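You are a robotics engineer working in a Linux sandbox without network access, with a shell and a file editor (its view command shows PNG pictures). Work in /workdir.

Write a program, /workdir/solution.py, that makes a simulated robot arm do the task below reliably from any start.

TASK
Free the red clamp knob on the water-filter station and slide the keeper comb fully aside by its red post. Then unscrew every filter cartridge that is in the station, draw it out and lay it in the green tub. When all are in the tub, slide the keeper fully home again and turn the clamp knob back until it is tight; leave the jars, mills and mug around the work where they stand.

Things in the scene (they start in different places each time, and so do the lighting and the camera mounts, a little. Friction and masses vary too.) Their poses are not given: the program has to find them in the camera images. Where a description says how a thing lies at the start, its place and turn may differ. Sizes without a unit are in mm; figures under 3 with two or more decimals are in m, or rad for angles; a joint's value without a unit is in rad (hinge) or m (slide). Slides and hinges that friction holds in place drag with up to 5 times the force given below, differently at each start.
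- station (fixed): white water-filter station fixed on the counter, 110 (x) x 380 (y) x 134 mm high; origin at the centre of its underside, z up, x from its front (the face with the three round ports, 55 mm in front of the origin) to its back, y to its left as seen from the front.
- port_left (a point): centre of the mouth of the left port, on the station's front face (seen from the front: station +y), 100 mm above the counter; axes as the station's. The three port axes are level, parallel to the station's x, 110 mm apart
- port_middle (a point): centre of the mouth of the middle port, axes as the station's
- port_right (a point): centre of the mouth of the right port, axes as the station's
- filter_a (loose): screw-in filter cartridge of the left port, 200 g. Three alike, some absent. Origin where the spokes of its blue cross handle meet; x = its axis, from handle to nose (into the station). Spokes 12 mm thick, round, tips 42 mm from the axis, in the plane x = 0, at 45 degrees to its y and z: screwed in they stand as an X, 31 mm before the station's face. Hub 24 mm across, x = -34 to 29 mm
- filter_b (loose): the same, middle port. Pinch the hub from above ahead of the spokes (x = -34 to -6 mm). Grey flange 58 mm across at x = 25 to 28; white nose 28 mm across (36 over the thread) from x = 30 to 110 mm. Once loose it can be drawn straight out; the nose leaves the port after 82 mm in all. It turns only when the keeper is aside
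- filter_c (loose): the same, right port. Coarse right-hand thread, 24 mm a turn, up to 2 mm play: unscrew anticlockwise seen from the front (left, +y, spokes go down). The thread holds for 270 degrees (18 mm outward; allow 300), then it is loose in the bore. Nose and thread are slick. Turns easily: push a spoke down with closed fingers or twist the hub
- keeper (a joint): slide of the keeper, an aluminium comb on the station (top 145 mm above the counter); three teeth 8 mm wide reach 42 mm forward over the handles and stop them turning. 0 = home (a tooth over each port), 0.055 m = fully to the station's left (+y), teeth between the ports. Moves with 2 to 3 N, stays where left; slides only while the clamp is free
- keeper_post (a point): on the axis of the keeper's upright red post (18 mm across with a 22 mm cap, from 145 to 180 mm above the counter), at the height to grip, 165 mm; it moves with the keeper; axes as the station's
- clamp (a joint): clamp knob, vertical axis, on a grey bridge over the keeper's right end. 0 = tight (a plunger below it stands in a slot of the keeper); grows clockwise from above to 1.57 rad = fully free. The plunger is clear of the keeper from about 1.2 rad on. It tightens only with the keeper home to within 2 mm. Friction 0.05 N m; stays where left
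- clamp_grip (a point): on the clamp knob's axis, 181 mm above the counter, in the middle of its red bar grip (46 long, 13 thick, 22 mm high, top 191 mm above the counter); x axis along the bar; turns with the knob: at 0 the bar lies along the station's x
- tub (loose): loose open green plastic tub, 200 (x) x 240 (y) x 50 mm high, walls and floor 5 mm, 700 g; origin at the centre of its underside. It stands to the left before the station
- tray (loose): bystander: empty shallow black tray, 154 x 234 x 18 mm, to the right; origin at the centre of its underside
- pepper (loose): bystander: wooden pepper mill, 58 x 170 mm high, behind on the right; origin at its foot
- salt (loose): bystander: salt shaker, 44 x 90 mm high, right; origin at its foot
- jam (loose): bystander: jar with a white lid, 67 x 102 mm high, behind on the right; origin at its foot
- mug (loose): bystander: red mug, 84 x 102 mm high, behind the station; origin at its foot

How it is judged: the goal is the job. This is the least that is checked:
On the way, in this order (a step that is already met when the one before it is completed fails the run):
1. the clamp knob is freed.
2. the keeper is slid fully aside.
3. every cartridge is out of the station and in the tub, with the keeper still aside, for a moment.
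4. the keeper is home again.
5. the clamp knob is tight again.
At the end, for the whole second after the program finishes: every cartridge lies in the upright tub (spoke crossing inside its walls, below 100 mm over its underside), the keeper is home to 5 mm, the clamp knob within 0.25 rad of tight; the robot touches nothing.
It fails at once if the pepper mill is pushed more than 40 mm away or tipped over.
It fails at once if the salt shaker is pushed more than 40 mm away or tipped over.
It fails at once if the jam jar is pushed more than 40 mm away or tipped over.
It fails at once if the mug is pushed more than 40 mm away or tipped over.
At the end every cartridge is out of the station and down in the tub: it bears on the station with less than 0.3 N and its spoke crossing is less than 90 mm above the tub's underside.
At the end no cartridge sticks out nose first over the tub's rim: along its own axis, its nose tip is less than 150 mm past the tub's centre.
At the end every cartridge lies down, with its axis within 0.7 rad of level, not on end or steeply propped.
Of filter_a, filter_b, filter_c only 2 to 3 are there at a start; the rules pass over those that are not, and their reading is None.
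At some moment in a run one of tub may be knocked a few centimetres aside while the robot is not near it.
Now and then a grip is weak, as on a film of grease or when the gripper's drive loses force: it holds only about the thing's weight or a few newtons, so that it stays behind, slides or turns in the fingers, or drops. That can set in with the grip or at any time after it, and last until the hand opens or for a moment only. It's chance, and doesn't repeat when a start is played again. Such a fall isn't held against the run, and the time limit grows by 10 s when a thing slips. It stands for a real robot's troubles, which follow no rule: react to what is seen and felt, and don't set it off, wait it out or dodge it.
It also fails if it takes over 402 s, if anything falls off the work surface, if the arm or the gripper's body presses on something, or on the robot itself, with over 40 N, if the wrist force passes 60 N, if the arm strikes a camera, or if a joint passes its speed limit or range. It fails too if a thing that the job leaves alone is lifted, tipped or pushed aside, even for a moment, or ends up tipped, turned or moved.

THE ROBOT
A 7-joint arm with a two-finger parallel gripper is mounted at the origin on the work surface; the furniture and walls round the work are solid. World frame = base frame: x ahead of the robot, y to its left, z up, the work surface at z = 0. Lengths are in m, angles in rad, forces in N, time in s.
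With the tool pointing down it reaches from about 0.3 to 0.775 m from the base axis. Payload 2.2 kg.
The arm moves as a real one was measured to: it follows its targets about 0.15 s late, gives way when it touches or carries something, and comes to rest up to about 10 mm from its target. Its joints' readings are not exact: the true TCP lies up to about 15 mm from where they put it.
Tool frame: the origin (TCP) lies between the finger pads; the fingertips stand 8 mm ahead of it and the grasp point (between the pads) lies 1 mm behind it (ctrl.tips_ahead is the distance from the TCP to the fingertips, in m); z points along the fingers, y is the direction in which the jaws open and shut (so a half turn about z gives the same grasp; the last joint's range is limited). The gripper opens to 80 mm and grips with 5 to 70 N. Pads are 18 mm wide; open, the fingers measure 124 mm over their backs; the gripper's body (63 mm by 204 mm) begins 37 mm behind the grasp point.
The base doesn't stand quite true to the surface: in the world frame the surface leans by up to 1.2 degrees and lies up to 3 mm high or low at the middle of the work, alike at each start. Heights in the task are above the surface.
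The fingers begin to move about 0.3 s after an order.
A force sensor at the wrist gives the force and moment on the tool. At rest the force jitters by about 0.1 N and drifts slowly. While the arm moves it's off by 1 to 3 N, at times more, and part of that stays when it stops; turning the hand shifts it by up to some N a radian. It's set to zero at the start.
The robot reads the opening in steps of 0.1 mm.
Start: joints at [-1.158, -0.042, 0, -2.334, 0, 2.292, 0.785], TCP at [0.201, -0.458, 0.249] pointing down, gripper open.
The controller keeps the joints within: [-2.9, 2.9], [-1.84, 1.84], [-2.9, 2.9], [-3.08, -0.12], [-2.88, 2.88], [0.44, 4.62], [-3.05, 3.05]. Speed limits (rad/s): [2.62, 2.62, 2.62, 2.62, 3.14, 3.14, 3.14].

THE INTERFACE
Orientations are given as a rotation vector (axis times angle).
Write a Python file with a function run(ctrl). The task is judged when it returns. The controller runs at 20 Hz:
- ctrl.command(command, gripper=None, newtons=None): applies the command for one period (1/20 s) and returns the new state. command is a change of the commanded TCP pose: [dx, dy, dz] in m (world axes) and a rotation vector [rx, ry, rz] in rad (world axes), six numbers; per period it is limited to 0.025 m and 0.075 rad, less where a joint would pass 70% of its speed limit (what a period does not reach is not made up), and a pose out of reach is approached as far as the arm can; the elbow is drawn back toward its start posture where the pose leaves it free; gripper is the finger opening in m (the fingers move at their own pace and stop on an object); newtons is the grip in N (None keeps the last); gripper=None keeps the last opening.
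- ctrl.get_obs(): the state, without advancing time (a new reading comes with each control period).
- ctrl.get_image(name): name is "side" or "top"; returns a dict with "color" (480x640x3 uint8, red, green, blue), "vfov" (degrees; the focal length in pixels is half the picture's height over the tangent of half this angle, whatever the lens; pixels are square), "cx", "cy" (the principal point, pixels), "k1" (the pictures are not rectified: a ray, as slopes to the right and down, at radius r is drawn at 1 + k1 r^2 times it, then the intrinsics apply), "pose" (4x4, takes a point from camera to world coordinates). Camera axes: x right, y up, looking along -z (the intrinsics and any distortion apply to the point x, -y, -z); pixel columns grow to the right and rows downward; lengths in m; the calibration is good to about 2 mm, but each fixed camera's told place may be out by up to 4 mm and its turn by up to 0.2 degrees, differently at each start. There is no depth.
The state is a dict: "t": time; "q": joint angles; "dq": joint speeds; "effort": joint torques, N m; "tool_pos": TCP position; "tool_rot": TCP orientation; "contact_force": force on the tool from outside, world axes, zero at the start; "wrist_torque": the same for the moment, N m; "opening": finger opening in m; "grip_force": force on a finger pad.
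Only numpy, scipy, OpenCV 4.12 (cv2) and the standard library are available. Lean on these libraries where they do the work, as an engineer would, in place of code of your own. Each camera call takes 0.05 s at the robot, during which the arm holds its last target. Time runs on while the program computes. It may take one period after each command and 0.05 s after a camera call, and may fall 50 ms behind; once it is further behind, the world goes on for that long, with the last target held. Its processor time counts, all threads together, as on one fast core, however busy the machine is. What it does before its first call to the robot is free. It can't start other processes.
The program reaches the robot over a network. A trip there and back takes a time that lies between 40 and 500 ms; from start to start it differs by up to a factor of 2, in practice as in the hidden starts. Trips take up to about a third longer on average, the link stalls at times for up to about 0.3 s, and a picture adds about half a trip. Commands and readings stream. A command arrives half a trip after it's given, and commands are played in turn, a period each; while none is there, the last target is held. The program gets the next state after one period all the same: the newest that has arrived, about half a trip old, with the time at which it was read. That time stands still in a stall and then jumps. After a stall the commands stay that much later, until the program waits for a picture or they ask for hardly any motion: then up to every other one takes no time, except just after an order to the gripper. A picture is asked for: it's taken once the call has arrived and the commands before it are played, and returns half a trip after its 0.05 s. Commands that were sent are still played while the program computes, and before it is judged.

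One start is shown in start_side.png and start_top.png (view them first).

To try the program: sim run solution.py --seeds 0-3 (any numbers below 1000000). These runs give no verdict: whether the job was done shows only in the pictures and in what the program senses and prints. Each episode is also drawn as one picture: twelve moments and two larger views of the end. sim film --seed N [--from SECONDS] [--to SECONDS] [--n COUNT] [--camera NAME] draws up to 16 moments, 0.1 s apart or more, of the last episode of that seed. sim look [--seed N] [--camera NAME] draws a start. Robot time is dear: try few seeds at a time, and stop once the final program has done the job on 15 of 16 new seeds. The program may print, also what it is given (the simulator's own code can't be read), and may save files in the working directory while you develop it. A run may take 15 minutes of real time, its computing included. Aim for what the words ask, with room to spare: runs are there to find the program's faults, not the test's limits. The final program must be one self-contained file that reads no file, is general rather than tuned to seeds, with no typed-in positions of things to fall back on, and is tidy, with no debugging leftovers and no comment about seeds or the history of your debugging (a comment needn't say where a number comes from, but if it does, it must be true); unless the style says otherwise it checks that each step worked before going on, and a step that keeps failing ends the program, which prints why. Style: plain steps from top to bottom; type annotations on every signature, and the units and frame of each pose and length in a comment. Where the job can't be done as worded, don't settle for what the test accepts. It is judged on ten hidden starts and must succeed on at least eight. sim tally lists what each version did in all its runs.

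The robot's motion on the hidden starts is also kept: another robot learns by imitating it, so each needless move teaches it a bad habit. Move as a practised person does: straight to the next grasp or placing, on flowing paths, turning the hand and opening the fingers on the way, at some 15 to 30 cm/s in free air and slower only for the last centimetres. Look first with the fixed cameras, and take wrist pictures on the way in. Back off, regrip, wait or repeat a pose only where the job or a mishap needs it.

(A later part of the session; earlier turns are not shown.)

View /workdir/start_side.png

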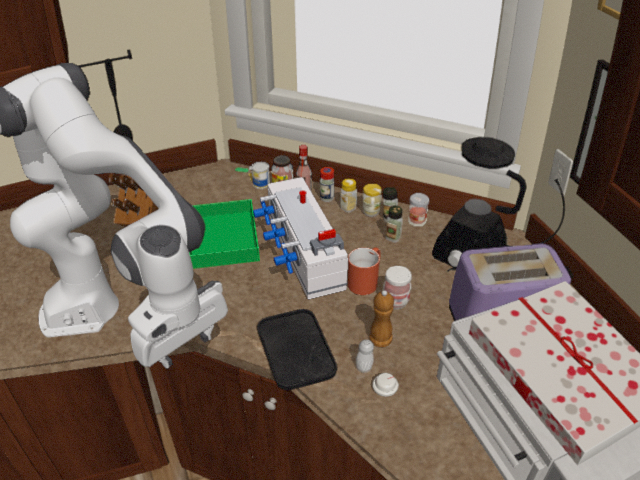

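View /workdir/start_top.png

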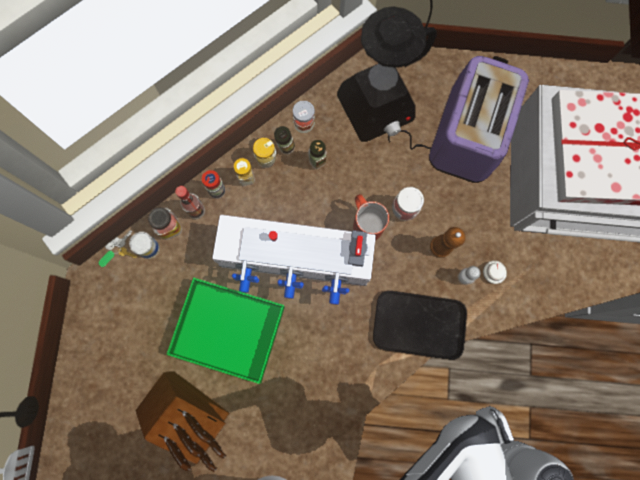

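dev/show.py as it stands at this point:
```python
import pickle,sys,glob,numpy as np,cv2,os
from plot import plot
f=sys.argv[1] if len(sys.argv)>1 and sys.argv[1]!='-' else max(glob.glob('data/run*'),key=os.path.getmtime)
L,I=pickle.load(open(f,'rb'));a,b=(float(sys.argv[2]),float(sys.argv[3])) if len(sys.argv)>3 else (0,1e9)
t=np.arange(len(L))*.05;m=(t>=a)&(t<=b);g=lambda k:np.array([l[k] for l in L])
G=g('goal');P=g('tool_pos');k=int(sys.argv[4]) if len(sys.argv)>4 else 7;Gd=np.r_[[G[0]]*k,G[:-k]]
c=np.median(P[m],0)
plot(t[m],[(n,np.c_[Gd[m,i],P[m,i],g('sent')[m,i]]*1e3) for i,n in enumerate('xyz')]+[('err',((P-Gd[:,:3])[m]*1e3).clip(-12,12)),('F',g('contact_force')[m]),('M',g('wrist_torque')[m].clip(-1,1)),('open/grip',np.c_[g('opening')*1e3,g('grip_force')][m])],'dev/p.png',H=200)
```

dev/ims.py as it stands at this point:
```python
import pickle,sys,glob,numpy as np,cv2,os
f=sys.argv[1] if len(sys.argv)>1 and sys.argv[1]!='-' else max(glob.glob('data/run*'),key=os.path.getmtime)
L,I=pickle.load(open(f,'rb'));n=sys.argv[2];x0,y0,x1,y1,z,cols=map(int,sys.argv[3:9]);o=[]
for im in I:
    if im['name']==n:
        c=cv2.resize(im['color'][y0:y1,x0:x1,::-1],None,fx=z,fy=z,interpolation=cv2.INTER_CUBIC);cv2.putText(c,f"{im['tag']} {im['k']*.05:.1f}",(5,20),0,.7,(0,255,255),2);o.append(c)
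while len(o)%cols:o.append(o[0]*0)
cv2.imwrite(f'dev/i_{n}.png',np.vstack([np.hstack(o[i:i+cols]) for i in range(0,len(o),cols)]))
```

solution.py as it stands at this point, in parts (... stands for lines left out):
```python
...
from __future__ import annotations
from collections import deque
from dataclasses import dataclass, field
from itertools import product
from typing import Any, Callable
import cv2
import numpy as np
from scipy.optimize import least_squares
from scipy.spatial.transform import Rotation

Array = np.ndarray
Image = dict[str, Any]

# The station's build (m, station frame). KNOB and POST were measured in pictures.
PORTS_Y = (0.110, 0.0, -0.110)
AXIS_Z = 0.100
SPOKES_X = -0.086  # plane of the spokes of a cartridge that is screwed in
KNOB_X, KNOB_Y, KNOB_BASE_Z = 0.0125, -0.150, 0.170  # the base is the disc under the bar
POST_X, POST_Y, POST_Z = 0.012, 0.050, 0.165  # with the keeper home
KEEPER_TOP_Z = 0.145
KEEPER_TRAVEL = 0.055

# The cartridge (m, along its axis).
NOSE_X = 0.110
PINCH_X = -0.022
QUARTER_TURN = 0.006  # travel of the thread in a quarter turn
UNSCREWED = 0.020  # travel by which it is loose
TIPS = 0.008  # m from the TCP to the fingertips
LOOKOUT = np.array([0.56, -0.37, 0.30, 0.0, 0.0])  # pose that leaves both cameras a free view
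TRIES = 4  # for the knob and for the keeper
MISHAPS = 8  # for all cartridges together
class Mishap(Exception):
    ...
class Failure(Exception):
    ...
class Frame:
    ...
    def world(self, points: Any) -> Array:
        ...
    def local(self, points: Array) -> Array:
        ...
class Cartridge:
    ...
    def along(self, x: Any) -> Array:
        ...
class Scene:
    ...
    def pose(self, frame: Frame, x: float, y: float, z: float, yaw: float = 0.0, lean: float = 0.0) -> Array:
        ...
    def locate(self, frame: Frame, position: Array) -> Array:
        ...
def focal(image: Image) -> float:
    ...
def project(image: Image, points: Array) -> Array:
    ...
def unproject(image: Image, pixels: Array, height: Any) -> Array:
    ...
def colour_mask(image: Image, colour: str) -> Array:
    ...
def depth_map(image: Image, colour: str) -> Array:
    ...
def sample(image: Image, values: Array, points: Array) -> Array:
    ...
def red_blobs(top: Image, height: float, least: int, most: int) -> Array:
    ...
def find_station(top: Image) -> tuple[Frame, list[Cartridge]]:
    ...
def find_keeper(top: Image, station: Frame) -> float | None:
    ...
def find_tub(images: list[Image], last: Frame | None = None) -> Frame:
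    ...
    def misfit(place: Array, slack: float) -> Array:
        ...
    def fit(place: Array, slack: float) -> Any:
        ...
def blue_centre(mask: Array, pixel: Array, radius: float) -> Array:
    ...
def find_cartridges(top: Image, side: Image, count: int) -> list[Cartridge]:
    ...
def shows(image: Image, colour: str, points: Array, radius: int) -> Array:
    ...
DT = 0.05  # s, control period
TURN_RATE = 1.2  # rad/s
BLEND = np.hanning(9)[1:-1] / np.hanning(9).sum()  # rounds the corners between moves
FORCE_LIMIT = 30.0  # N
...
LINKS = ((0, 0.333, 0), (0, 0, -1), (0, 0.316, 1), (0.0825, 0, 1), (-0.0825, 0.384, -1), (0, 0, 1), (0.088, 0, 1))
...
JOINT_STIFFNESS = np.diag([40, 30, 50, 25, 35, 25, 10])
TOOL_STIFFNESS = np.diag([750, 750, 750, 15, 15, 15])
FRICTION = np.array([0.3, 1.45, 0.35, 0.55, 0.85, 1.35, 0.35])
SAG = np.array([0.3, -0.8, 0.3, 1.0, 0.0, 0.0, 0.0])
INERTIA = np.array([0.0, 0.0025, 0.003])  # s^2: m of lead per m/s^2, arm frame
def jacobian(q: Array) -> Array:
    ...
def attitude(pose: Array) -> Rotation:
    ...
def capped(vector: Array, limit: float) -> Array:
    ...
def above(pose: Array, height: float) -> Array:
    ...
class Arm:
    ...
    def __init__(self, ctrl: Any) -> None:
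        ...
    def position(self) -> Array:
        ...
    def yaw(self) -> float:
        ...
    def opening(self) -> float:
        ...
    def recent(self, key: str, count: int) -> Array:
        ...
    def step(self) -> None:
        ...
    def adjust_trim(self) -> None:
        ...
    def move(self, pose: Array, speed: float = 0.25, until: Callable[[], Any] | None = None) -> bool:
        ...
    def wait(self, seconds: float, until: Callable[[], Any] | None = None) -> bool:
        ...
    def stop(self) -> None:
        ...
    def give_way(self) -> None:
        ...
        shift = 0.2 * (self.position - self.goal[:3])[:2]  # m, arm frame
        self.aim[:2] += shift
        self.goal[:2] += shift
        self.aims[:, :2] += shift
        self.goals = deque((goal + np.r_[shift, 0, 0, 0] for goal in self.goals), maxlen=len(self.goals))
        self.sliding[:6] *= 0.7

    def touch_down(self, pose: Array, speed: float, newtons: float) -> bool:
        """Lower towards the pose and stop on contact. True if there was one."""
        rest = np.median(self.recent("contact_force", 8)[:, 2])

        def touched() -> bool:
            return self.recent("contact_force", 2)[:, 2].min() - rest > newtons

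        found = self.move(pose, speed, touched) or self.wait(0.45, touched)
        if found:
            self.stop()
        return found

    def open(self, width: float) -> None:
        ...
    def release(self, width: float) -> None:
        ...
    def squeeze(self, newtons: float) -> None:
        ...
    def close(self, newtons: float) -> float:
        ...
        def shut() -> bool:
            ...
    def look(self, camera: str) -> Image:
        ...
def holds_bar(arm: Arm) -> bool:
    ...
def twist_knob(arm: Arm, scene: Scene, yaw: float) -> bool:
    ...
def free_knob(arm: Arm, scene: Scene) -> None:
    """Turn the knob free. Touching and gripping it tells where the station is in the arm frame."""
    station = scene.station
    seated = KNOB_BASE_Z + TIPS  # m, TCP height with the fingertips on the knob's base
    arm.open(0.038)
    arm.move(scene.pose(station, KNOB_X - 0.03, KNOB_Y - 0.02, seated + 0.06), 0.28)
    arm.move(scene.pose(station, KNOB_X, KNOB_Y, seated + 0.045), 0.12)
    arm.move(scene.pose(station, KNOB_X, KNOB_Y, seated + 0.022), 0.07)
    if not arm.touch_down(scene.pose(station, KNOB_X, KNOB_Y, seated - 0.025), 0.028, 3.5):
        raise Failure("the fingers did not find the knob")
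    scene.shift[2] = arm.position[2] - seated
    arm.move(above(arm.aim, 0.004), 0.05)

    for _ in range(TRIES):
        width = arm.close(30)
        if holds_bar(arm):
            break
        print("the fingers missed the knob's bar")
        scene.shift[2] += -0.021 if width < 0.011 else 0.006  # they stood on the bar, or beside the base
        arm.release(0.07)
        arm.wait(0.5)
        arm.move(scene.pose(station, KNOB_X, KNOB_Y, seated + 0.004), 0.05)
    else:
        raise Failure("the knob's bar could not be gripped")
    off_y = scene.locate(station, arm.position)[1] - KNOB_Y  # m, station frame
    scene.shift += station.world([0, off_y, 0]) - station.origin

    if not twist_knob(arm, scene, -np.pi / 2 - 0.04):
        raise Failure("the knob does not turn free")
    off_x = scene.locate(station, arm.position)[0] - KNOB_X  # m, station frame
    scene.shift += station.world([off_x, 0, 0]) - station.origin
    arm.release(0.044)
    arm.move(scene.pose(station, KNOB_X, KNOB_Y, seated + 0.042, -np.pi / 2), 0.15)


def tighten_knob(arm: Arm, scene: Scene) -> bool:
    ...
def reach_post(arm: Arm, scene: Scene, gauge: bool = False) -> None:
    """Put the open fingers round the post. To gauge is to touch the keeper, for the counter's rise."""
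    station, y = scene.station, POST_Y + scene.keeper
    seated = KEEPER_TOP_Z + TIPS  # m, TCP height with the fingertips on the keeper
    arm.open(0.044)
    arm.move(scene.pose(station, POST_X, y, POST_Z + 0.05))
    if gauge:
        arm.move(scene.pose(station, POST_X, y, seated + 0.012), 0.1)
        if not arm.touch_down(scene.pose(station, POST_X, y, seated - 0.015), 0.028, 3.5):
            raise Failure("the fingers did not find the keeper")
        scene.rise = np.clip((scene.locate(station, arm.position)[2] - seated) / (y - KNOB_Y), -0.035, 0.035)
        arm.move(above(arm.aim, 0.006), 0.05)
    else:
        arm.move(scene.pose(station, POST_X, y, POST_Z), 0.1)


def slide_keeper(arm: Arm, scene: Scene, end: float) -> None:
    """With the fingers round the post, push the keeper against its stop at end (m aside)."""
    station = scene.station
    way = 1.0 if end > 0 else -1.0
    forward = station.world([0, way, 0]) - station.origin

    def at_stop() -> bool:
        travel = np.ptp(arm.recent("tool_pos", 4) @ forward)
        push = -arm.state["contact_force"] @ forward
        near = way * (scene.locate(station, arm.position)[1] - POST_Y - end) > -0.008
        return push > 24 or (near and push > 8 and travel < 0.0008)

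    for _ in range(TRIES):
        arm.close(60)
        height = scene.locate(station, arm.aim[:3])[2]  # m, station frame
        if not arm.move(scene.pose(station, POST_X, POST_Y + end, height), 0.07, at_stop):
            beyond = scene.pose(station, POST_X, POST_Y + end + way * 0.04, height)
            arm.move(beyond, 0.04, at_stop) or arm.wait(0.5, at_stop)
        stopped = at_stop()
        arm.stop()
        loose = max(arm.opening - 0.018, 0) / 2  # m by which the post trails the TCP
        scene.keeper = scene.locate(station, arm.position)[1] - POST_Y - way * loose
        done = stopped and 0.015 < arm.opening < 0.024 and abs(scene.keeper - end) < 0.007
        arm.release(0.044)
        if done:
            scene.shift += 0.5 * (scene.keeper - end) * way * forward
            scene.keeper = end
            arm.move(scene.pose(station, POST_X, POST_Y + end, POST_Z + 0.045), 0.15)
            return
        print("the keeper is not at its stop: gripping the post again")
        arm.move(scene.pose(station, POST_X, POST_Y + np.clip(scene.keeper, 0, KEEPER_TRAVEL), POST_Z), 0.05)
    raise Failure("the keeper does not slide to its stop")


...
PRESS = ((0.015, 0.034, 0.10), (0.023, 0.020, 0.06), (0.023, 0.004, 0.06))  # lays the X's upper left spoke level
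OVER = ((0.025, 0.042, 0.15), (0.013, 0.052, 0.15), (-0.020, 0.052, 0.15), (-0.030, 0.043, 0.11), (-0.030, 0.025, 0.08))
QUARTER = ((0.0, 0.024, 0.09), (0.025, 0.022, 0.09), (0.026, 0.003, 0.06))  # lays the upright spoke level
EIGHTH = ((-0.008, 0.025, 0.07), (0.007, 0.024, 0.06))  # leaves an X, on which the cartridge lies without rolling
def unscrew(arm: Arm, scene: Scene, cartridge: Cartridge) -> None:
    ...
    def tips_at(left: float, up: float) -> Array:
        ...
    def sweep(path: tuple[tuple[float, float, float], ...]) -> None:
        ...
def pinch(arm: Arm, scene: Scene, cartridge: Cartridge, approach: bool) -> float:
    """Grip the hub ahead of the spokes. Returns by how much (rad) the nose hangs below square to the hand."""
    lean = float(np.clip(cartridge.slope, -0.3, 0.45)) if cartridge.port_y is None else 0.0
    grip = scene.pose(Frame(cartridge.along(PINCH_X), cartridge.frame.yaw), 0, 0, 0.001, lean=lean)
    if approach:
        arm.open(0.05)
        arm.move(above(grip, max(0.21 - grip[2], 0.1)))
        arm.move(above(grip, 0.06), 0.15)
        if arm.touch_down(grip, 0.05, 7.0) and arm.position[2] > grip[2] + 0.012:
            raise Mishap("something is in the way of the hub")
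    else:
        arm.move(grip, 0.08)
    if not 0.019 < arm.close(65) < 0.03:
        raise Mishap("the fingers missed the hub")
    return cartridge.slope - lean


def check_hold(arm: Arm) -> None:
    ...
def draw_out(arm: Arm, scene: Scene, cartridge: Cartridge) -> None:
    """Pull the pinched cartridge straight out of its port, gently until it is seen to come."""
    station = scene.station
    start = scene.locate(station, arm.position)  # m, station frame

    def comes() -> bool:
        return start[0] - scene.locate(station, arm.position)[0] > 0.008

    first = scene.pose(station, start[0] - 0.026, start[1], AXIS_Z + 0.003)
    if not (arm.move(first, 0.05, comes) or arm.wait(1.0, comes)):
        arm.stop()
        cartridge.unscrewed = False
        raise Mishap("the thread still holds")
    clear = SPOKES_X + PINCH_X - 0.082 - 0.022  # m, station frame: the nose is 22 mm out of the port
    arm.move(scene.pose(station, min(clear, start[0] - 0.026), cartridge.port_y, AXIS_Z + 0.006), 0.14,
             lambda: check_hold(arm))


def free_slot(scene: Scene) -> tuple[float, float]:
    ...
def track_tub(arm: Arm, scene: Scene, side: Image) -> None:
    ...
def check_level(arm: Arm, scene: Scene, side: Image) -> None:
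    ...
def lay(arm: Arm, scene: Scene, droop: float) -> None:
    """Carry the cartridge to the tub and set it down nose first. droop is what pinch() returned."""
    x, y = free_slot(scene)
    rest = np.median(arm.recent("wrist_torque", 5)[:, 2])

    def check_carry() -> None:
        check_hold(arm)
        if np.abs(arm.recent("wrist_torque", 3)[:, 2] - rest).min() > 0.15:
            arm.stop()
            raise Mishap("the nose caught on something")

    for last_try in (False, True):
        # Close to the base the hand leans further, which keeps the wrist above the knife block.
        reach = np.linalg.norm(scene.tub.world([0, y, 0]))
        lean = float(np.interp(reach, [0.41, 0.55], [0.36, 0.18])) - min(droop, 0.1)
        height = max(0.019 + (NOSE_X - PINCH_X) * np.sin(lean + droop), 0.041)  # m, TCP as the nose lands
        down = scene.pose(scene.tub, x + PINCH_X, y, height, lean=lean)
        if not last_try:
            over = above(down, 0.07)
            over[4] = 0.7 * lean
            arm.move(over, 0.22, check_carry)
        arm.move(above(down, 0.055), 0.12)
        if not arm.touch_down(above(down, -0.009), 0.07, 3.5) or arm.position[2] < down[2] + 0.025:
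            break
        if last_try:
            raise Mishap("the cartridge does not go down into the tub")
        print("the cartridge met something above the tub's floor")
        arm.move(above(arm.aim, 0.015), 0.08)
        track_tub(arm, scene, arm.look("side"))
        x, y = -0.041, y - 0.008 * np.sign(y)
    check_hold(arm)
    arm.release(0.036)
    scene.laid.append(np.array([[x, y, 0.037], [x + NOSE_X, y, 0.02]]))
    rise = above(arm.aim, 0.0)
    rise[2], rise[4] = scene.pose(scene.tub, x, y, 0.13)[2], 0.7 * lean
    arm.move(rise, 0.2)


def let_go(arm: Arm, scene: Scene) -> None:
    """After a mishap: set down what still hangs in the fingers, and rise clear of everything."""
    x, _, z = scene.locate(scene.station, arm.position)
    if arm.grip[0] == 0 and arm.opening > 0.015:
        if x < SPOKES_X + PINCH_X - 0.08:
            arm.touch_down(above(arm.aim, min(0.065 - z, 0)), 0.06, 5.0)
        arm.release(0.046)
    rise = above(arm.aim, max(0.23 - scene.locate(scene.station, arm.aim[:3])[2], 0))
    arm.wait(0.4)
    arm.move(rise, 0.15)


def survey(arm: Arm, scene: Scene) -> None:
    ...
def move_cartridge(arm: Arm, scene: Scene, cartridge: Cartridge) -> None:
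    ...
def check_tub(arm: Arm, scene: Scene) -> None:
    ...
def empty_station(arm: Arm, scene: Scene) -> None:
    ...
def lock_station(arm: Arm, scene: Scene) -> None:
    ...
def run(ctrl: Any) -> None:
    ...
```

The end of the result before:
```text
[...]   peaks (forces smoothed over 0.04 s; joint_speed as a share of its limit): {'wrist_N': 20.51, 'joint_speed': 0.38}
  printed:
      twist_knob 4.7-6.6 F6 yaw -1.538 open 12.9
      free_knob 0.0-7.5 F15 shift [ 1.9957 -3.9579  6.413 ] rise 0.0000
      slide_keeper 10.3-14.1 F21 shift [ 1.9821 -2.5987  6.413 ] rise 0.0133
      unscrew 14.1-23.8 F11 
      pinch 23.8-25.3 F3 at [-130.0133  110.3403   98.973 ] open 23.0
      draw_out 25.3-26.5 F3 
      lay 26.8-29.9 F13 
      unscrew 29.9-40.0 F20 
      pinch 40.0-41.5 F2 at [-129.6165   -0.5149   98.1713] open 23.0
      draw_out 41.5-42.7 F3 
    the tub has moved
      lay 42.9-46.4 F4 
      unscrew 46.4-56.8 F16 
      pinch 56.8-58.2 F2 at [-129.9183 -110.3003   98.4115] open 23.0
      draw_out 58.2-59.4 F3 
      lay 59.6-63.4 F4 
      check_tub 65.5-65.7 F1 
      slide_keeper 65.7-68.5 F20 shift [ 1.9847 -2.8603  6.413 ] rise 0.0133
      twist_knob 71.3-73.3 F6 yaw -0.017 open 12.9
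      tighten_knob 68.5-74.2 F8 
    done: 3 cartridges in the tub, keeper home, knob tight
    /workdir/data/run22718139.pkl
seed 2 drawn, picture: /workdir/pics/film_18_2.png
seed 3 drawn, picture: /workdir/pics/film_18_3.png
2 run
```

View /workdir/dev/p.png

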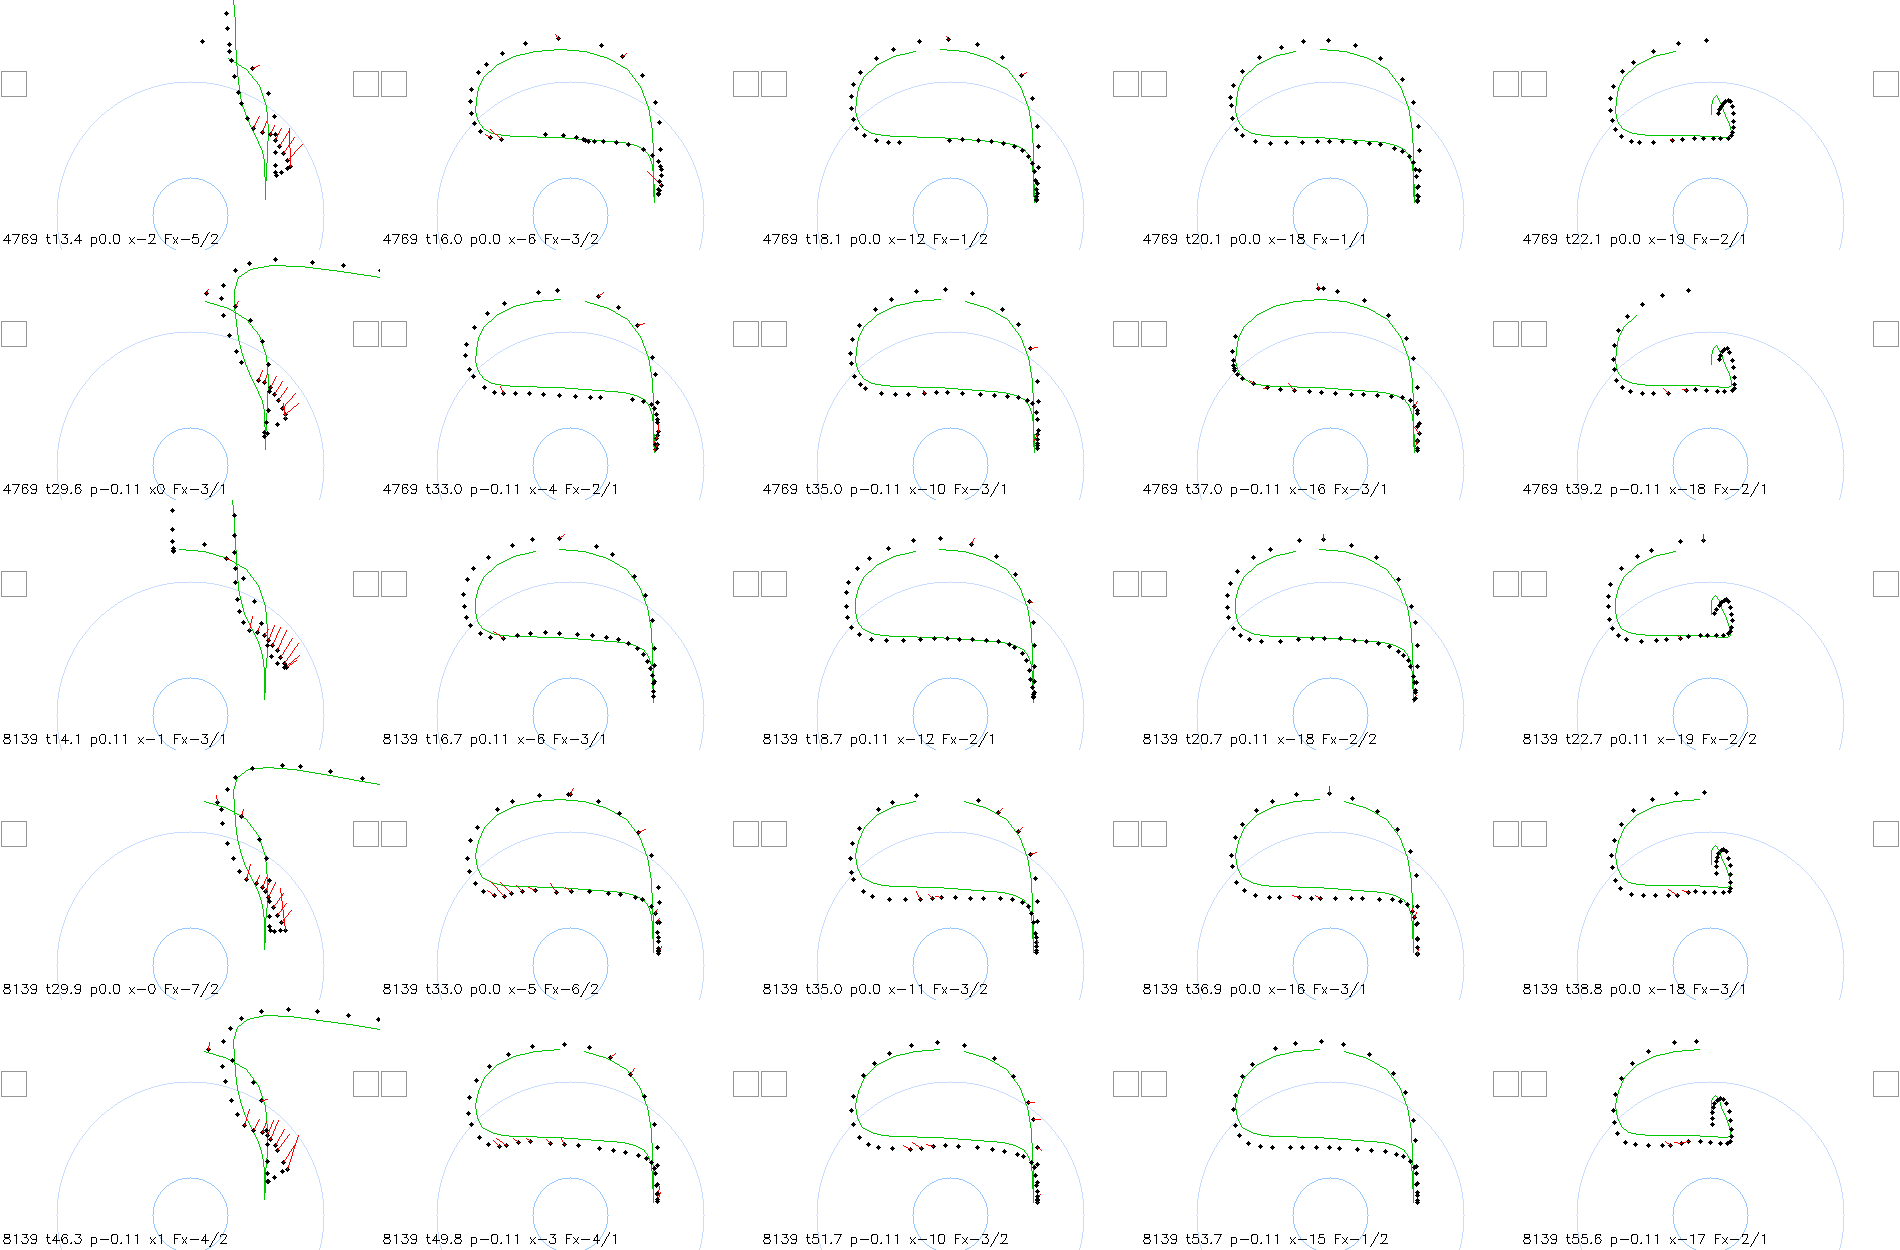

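```bash
cd /workdir; sed -i 's/^PRESS = .*  # lays/PRESS = ((0.011, 0.033, 0.10), (0.018, 0.020, 0.06), (0.022, 0.004, 0.06))  # lays/' solution.py; python3 dev/show.py data/run22714769.pkl 23 33 8; cat > dev/end.py <<'E'
import pickle,sys,cv2,numpy as np
o=[]
for f in sys.argv[1:]:
    L,I=pickle.load(open(f,'rb'));a=cv2.resize(I[-2]['color'][170:420,70:400,::-1],None,fx=1.4,fy=1.4,interpolation=cv2.INTER_CUBIC);b=cv2.resize(I[-1]['color'][140:315,140:371,::-1],(a.shape[1],a.shape[0]),interpolation=cv2.INTER_CUBIC)
    c=np.hstack([a,b]);cv2.putText(c,f[-12:-4],(5,20),0,.6,(0,255,255),2);o.append(c)
if len(o)%2:o.append(o[0]*0)
cv2.imwrite('dev/e.png',np.vstack([np.hstack(o[i:i+2]) for i in range(0,len(o),2)]))
E
python3 dev/end.py $(grep -o 'data/run.*pkl' dev/out.txt);python3 dev/ims.py data/run22718139.pkl side 110 150 340 300 2 3
```

View /workdir/dev/p.png

View /workdir/dev/e.png

View /workdir/dev/i_side.png

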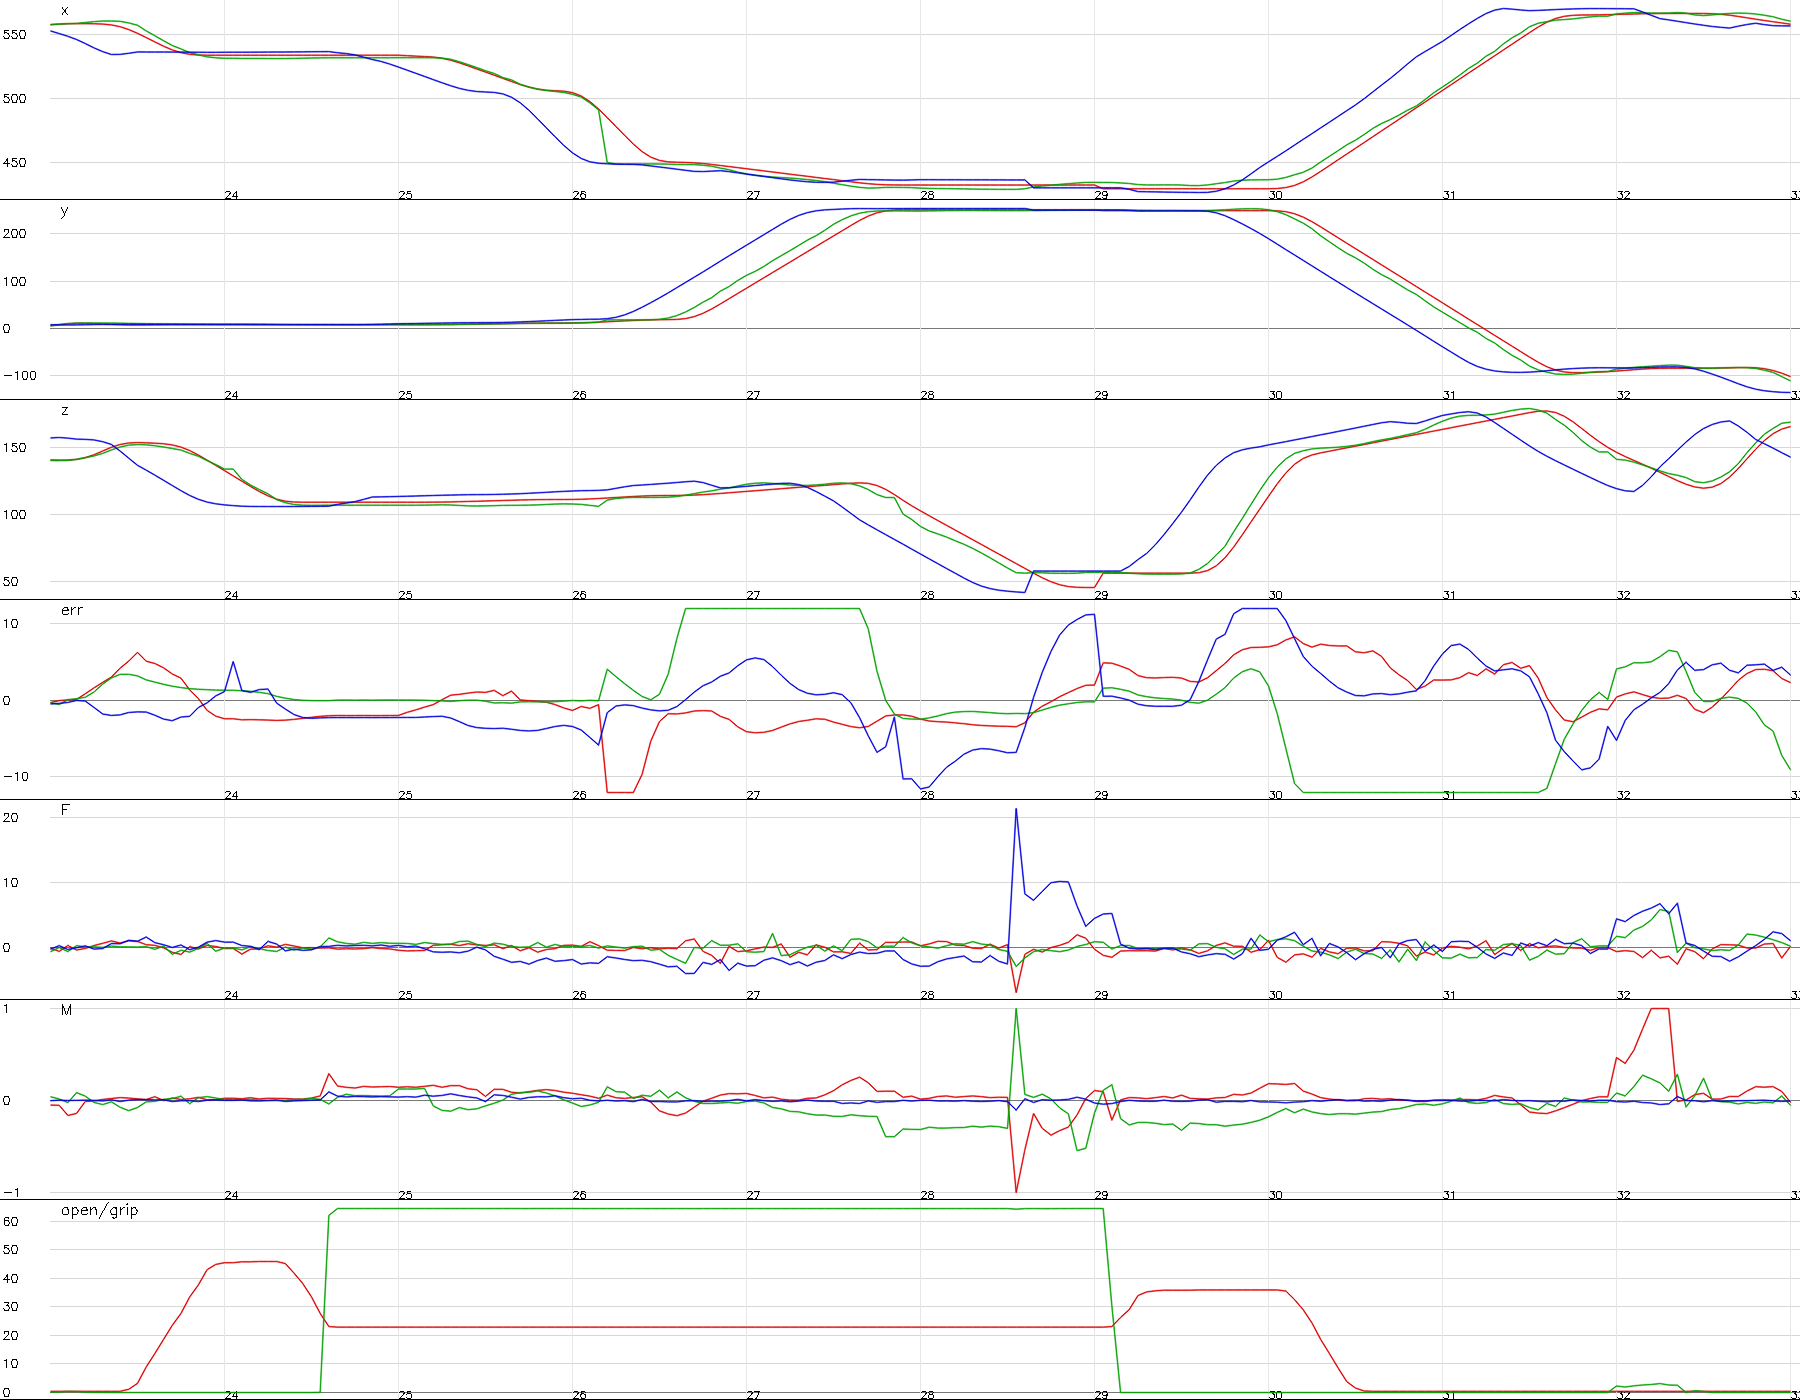

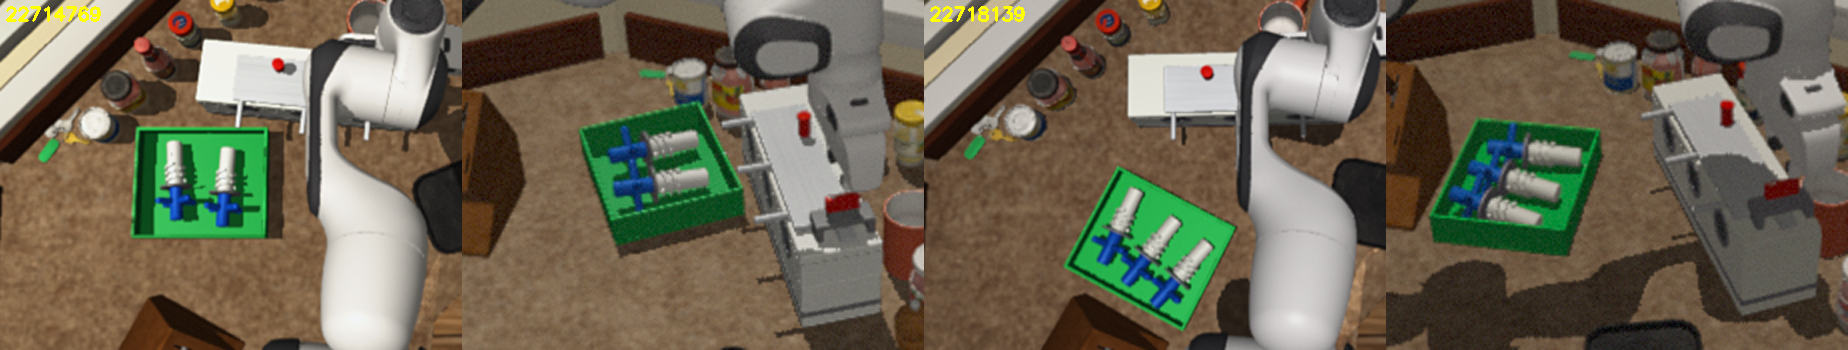

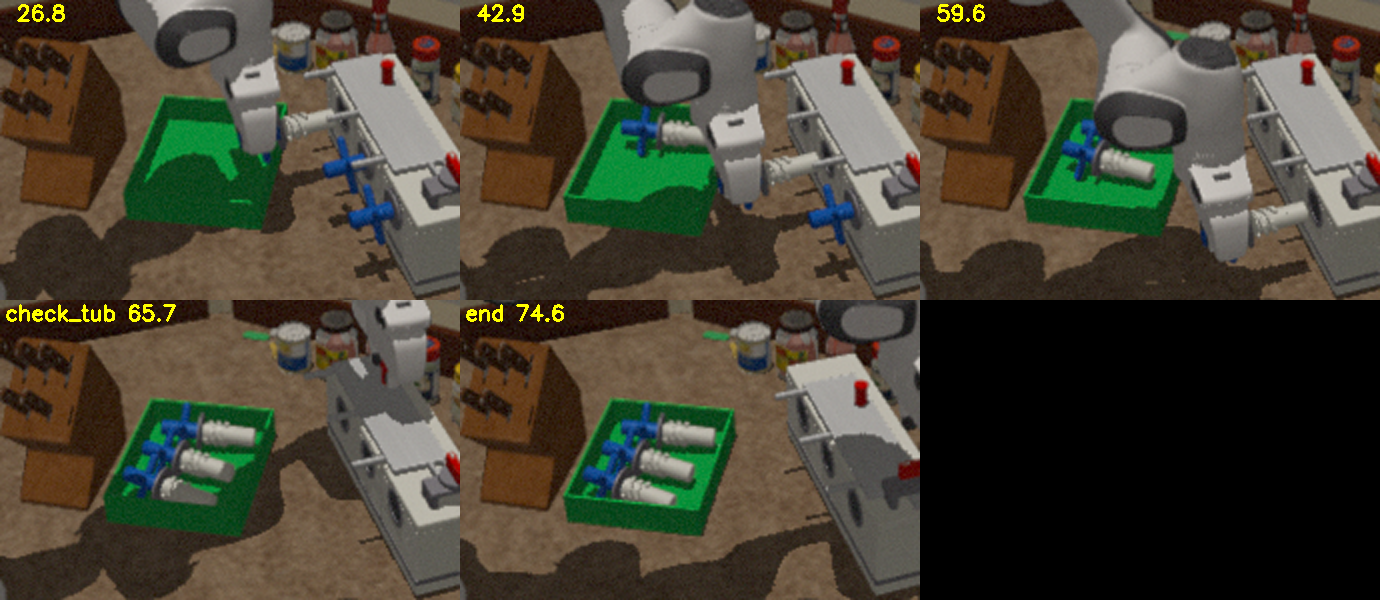

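```bash
cd /workdir; python3 - <<'E'
s=open('solution.py').read()
def rep(a,b):
    global s
    assert s.count(a)==1,(a,s.count(a));s=s.replace(a,b)
rep("""    first = scene.pose(station, start[0] - 0.026, start[1], AXIS_Z + 0.003)
    if not (arm.move(first, 0.05, comes)""","""    first = scene.pose(station, start[0] - 0.03, start[1], AXIS_Z + 0.003)
    if not (arm.move(first, 0.04, comes)""")
rep("arm.position)[0] > 0.008","arm.position)[0] > 0.007")
rep("min(clear, start[0] - 0.026)","min(clear, start[0] - 0.03)")
rep("""        if not last_try:
            over = above(down, 0.07)
            over[4] = 0.7 * lean
            arm.move(over, 0.22, check_carry)
        arm.move(above(down, 0.055), 0.12)
        if not arm.touch_down(above(down, -0.009), 0.07, 3.5) or arm.position[2] < down[2] + 0.025:
            break
""","""        if not last_try:
            here = scene.locate(station, arm.aim[:3])  # m, station frame
            nose = station.local(scene.tub.world([x + NOSE_X, y, 0]))  # m, station frame
            if nose[0] > FACE_X - 0.02 and here[1] < 0.19:  # the nose must first get past the station's left end
                arm.move(scene.pose(station, here[0], 0.23, here[2] + 0.01, lean=0.3 * lean), 0.22, check_carry)
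            over = above(down, 0.07)
            over[4] = 0.7 * lean
            arm.move(over, 0.22, check_carry)
        arm.move(above(down, 0.055), 0.12)
        if not arm.touch_down(3.5, (above(down, 0.008), 0.08), (above(down, -0.009), 0.035)):
            break
        if arm.position[2] < down[2] + 0.025:
            break
""")
rep("""    x, y = free_slot(scene)
""","""    station = scene.station
    x, y = free_slot(scene)
""")
rep("SPOKES_X = -0.086","FACE_X = -0.055\nSPOKES_X = -0.086")
rep('''    def touch_down(self, pose: Array, speed: float, newtons: float) -> bool:
        """Lower towards the pose and stop on contact. True if there was one."""''','''    def touch_down(self, newtons: float, *legs: tuple[Array, float]) -> bool:
        """Lower along the legs (pose, speed in m/s) and stop on contact. True if there was one."""''')
rep("found = self.move(pose, speed, touched) or self.wait(0.45, touched)","found = any(self.move(pose, speed, touched) for pose, speed in legs) or self.wait(0.35, touched)")
rep("arm.touch_down(scene.pose(station, KNOB_X, KNOB_Y, seated - 0.025), 0.028, 3.5)","arm.touch_down(3.5, (scene.pose(station, KNOB_X, KNOB_Y, seated - 0.03), 0.028))")
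rep("arm.touch_down(scene.pose(station, POST_X, y, seated - 0.015), 0.028, 3.5)","arm.touch_down(3.5, (scene.pose(station, POST_X, y, seated - 0.02), 0.028))")
rep("arm.touch_down(grip, 0.05, 7.0)","arm.touch_down(7.0, (grip, 0.06))")
rep("arm.touch_down(above(arm.aim, min(0.065 - z, 0)), 0.06, 5.0)","arm.touch_down(5.0, (above(arm.aim, min(0.06 - z, 0)), 0.06))")
rep("scene.pose(scene.tub, x, y, 0.13)[2]","scene.pose(scene.tub, x, y, 0.16)[2]")
open('solution.py','w').write(s)
E
sim run dev/wrap.py --seeds 6-11 | tee dev/out.txt | grep -v -e twist_knob -e check_tub -e 'drawn,' ; python3 dev/end.py $(grep -o 'data/run.*pkl' dev/out.txt)
```

View /workdir/dev/e.png

```text
seed 6: ran (83.39 s, 0.05 s of it while the program computed)
  peaks (forces smoothed over 0.04 s; joint_speed as a share of its limit): {'wrist_N': 23.71, 'joint_speed': 0.4}
  printed:
      free_knob 0.0-8.5 F21 shift [ 1.4537 -5.2976  6.4615] rise 0.0000
      slide_keeper 11.5-15.8 F24 shift [ 1.5128 -4.0367  6.4615] rise 0.0151
      unscrew 15.8-25.5 F8 
      pinch 25.5-27.2 F2 at [-129.7351  110.1347   98.7401] open 23.0
      draw_out 27.2-28.5 F3 
    the tub has moved
      lay 28.8-32.4 F9 
      unscrew 32.4-42.6 F9 
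      pinch 42.6-44.2 F3 at [-129.1118   -0.5538   99.0032] open 23.0
      draw_out 44.2-45.6 F3 
      lay 45.8-49.6 F9 
      unscrew 49.6-60.1 F25 
      pinch 60.1-61.7 F2 at [-129.9842 -110.476    98.6019] open 23.0
      draw_out 61.7-62.9 F3 
      lay 63.1-67.0 F4 
      slide_keeper 69.1-72.0 F20 shift [ 1.5053 -4.1968  6.4615] rise 0.0151
      tighten_knob 72.0-77.9 F7 
    done: 3 cartridges in the tub, keeper home, knob tight
    /workdir/data/run22737260.pkl
seed 7: ran (82.63 s, 0.07 s of it while the program computed)
  peaks (forces smoothed over 0.04 s; joint_speed as a share of its limit): {'wrist_N': 25.45, 'joint_speed': 0.37}
  printed:
      free_knob 0.0-7.5 F16 shift [ 1.3838 -6.8026  6.2898] rise 0.0000
      slide_keeper 10.2-14.4 F26 shift [ 1.4969 -5.4998  6.2898] rise 0.0183
      unscrew 14.4-23.9 F8 
      pinch 23.9-25.6 F2 at [-130.1791  110.0038   98.8892] open 23.0
      draw_out 25.6-26.9 F3 
    the tub has moved
      lay 27.1-31.0 F12 
      unscrew 31.0-41.8 F6 
      pinch 41.8-43.4 F2 at [-129.8767   -0.2024   98.3545] open 23.0
      draw_out 43.4-44.6 F3 
      lay 44.9-49.0 F10 
      unscrew 49.0-59.8 F6 
      pinch 59.8-61.4 F2 at [-129.4113 -110.6309   98.8807] open 23.0
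      draw_out 61.4-62.6 F3 
      lay 62.8-66.9 F12 
      slide_keeper 69.2-72.2 F23 shift [ 1.4647 -5.8706  6.2898] rise 0.0183
      tighten_knob 72.2-78.0 F7 
    done: 3 cartridges in the tub, keeper home, knob tight
    /workdir/data/run22738133.pkl
seed 8: ran (70.68 s, 0.13 s of it while the program computed)
  peaks (forces smoothed over 0.04 s; joint_speed as a share of its limit): {'wrist_N': 22.78, 'joint_speed': 0.35}
  printed:
      free_knob 0.0-7.9 F19 shift [ 3.778  -5.1241  6.0394] rise 0.0000
      slide_keeper 10.8-14.8 F23 shift [ 3.7145 -3.8324  6.0394] rise 0.0147
      unscrew 14.8-24.4 F8 
      pinch 24.4-26.2 F3 at [-130.0857  109.8366   98.9524] open 23.0
      draw_out 26.2-27.4 F3 
      lay 27.6-31.2 F15 
      unscrew 31.2-42.1 F11 
      pinch 42.1-43.6 F2 at [-130.1912 -110.5889   98.9807] open 23.0
      draw_out 43.6-44.7 F2 
    the cartridge slipped out of the fingers: taking a new look
      let_go 44.7-46.0 F2 
      survey 46.0-47.3 F4 [[-0.108 -0.11   0.1  ] y0.05 s0.00 -0.11 True] laid [[[-0.036, 0.051, 0.036], [0.072, 0.066, 0.017]]] keeper 0.0543
      pinch 47.3-51.1 F4 at [-132.054  -109.3809   99.2219] open 22.9
      draw_out 51.1-52.2 F3 
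      lay 52.4-56.7 F8 
      slide_keeper 58.4-61.2 F16 shift [ 3.7212 -3.9692  6.0394] rise 0.0147
      tighten_knob 61.2-66.7 F16 
    done: 2 cartridges in the tub, keeper home, knob tight
    /workdir/data/run22738038.pkl
seed 9: ran (80.18 s, 0.06 s of it while the program computed)
  peaks (forces smoothed over 0.04 s; joint_speed as a share of its limit): {'wrist_N': 23.89, 'joint_speed': 0.37}
  printed:
      free_knob 0.0-7.4 F15 shift [-2.555  -7.8712  6.1119] rise 0.0000
      slide_keeper 10.2-13.8 F21 shift [-2.5703 -6.4969  6.1119] rise 0.0153
      unscrew 13.8-23.4 F8 
      pinch 23.4-24.9 F2 at [-129.8345  110.1899   99.0944] open 23.0
      draw_out 24.9-26.1 F3 
      lay 26.3-29.7 F11 
      unscrew 29.7-40.2 F15 
      pinch 40.2-41.8 F1 at [-129.5399   -0.6738   98.5075] open 23.0
      draw_out 41.8-42.9 F2 
      lay 43.2-47.1 F10 
      unscrew 47.1-57.7 F19 
      pinch 57.7-59.3 F1 at [-129.9502 -109.933    98.2785] open 23.0
      draw_out 59.3-60.5 F3 
    the tub has moved
      lay 60.8-64.5 F7 
      slide_keeper 66.6-69.8 F25 shift [-2.5658 -6.8997  6.1119] rise 0.0153
      tighten_knob 69.8-75.7 F10 
    done: 3 cartridges in the tub, keeper home, knob tight
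    /workdir/data/run22737826.pkl
seed 10: ran (63.31 s)
  peaks (forces smoothed over 0.04 s; joint_speed as a share of its limit): {'wrist_N': 24.99, 'joint_speed': 0.42}
  printed:
      free_knob 0.0-8.0 F19 shift [ 2.7919 -7.7517  5.9426] rise 0.0000
      slide_keeper 10.8-15.0 F25 shift [ 2.9601 -6.3831  5.9426] rise 0.0177
      unscrew 15.0-24.7 F7 
      pinch 24.7-26.2 F2 at [-129.9101  109.6694   98.7992] open 23.0
      draw_out 26.2-27.5 F2 
      lay 27.7-31.0 F6 
      unscrew 31.0-41.4 F7 
      pinch 41.4-42.9 F1 at [-129.6436 -110.9821   98.4979] open 23.0
      draw_out 42.9-44.1 F2 
      lay 44.4-48.2 F4 
      slide_keeper 50.2-53.2 F23 shift [ 2.9057 -6.8262  5.9426] rise 0.0177
      tighten_knob 53.2-59.1 F7 
    done: 2 cartridges in the tub, keeper home, knob tight
    /workdir/data/run22747087.pkl
seed 11: ran (63.43 s)
  peaks (forces smoothed over 0.04 s; joint_speed as a share of its limit): {'wrist_N': 23.41, 'joint_speed': 0.41}
  printed:
      free_knob 0.0-7.6 F17 shift [ 7.4949 -5.0549  6.0553] rise 0.0000
      slide_keeper 10.3-14.2 F23 shift [ 7.6884 -3.6849  6.0553] rise 0.0171
      unscrew 14.2-23.8 F5 
      pinch 23.8-25.3 F2 at [-130.1129    0.1122   98.7251] open 23.0
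      draw_out 25.3-26.5 F2 
      lay 26.8-30.4 F3 
      unscrew 30.4-40.6 F7 
      pinch 40.6-42.2 F2 at [-129.5879 -110.7233   98.3064] open 23.0
      draw_out 42.2-43.4 F3 
    the tub has moved
      lay 43.6-47.5 F4 
      slide_keeper 49.6-52.8 F22 shift [ 7.6404 -4.0244  6.0553] rise 0.0171
      tighten_knob 52.8-58.8 F7 
    done: 2 cartridges in the tub, keeper home, knob tight
    /workdir/data/run22748778.pkl
6 run
```

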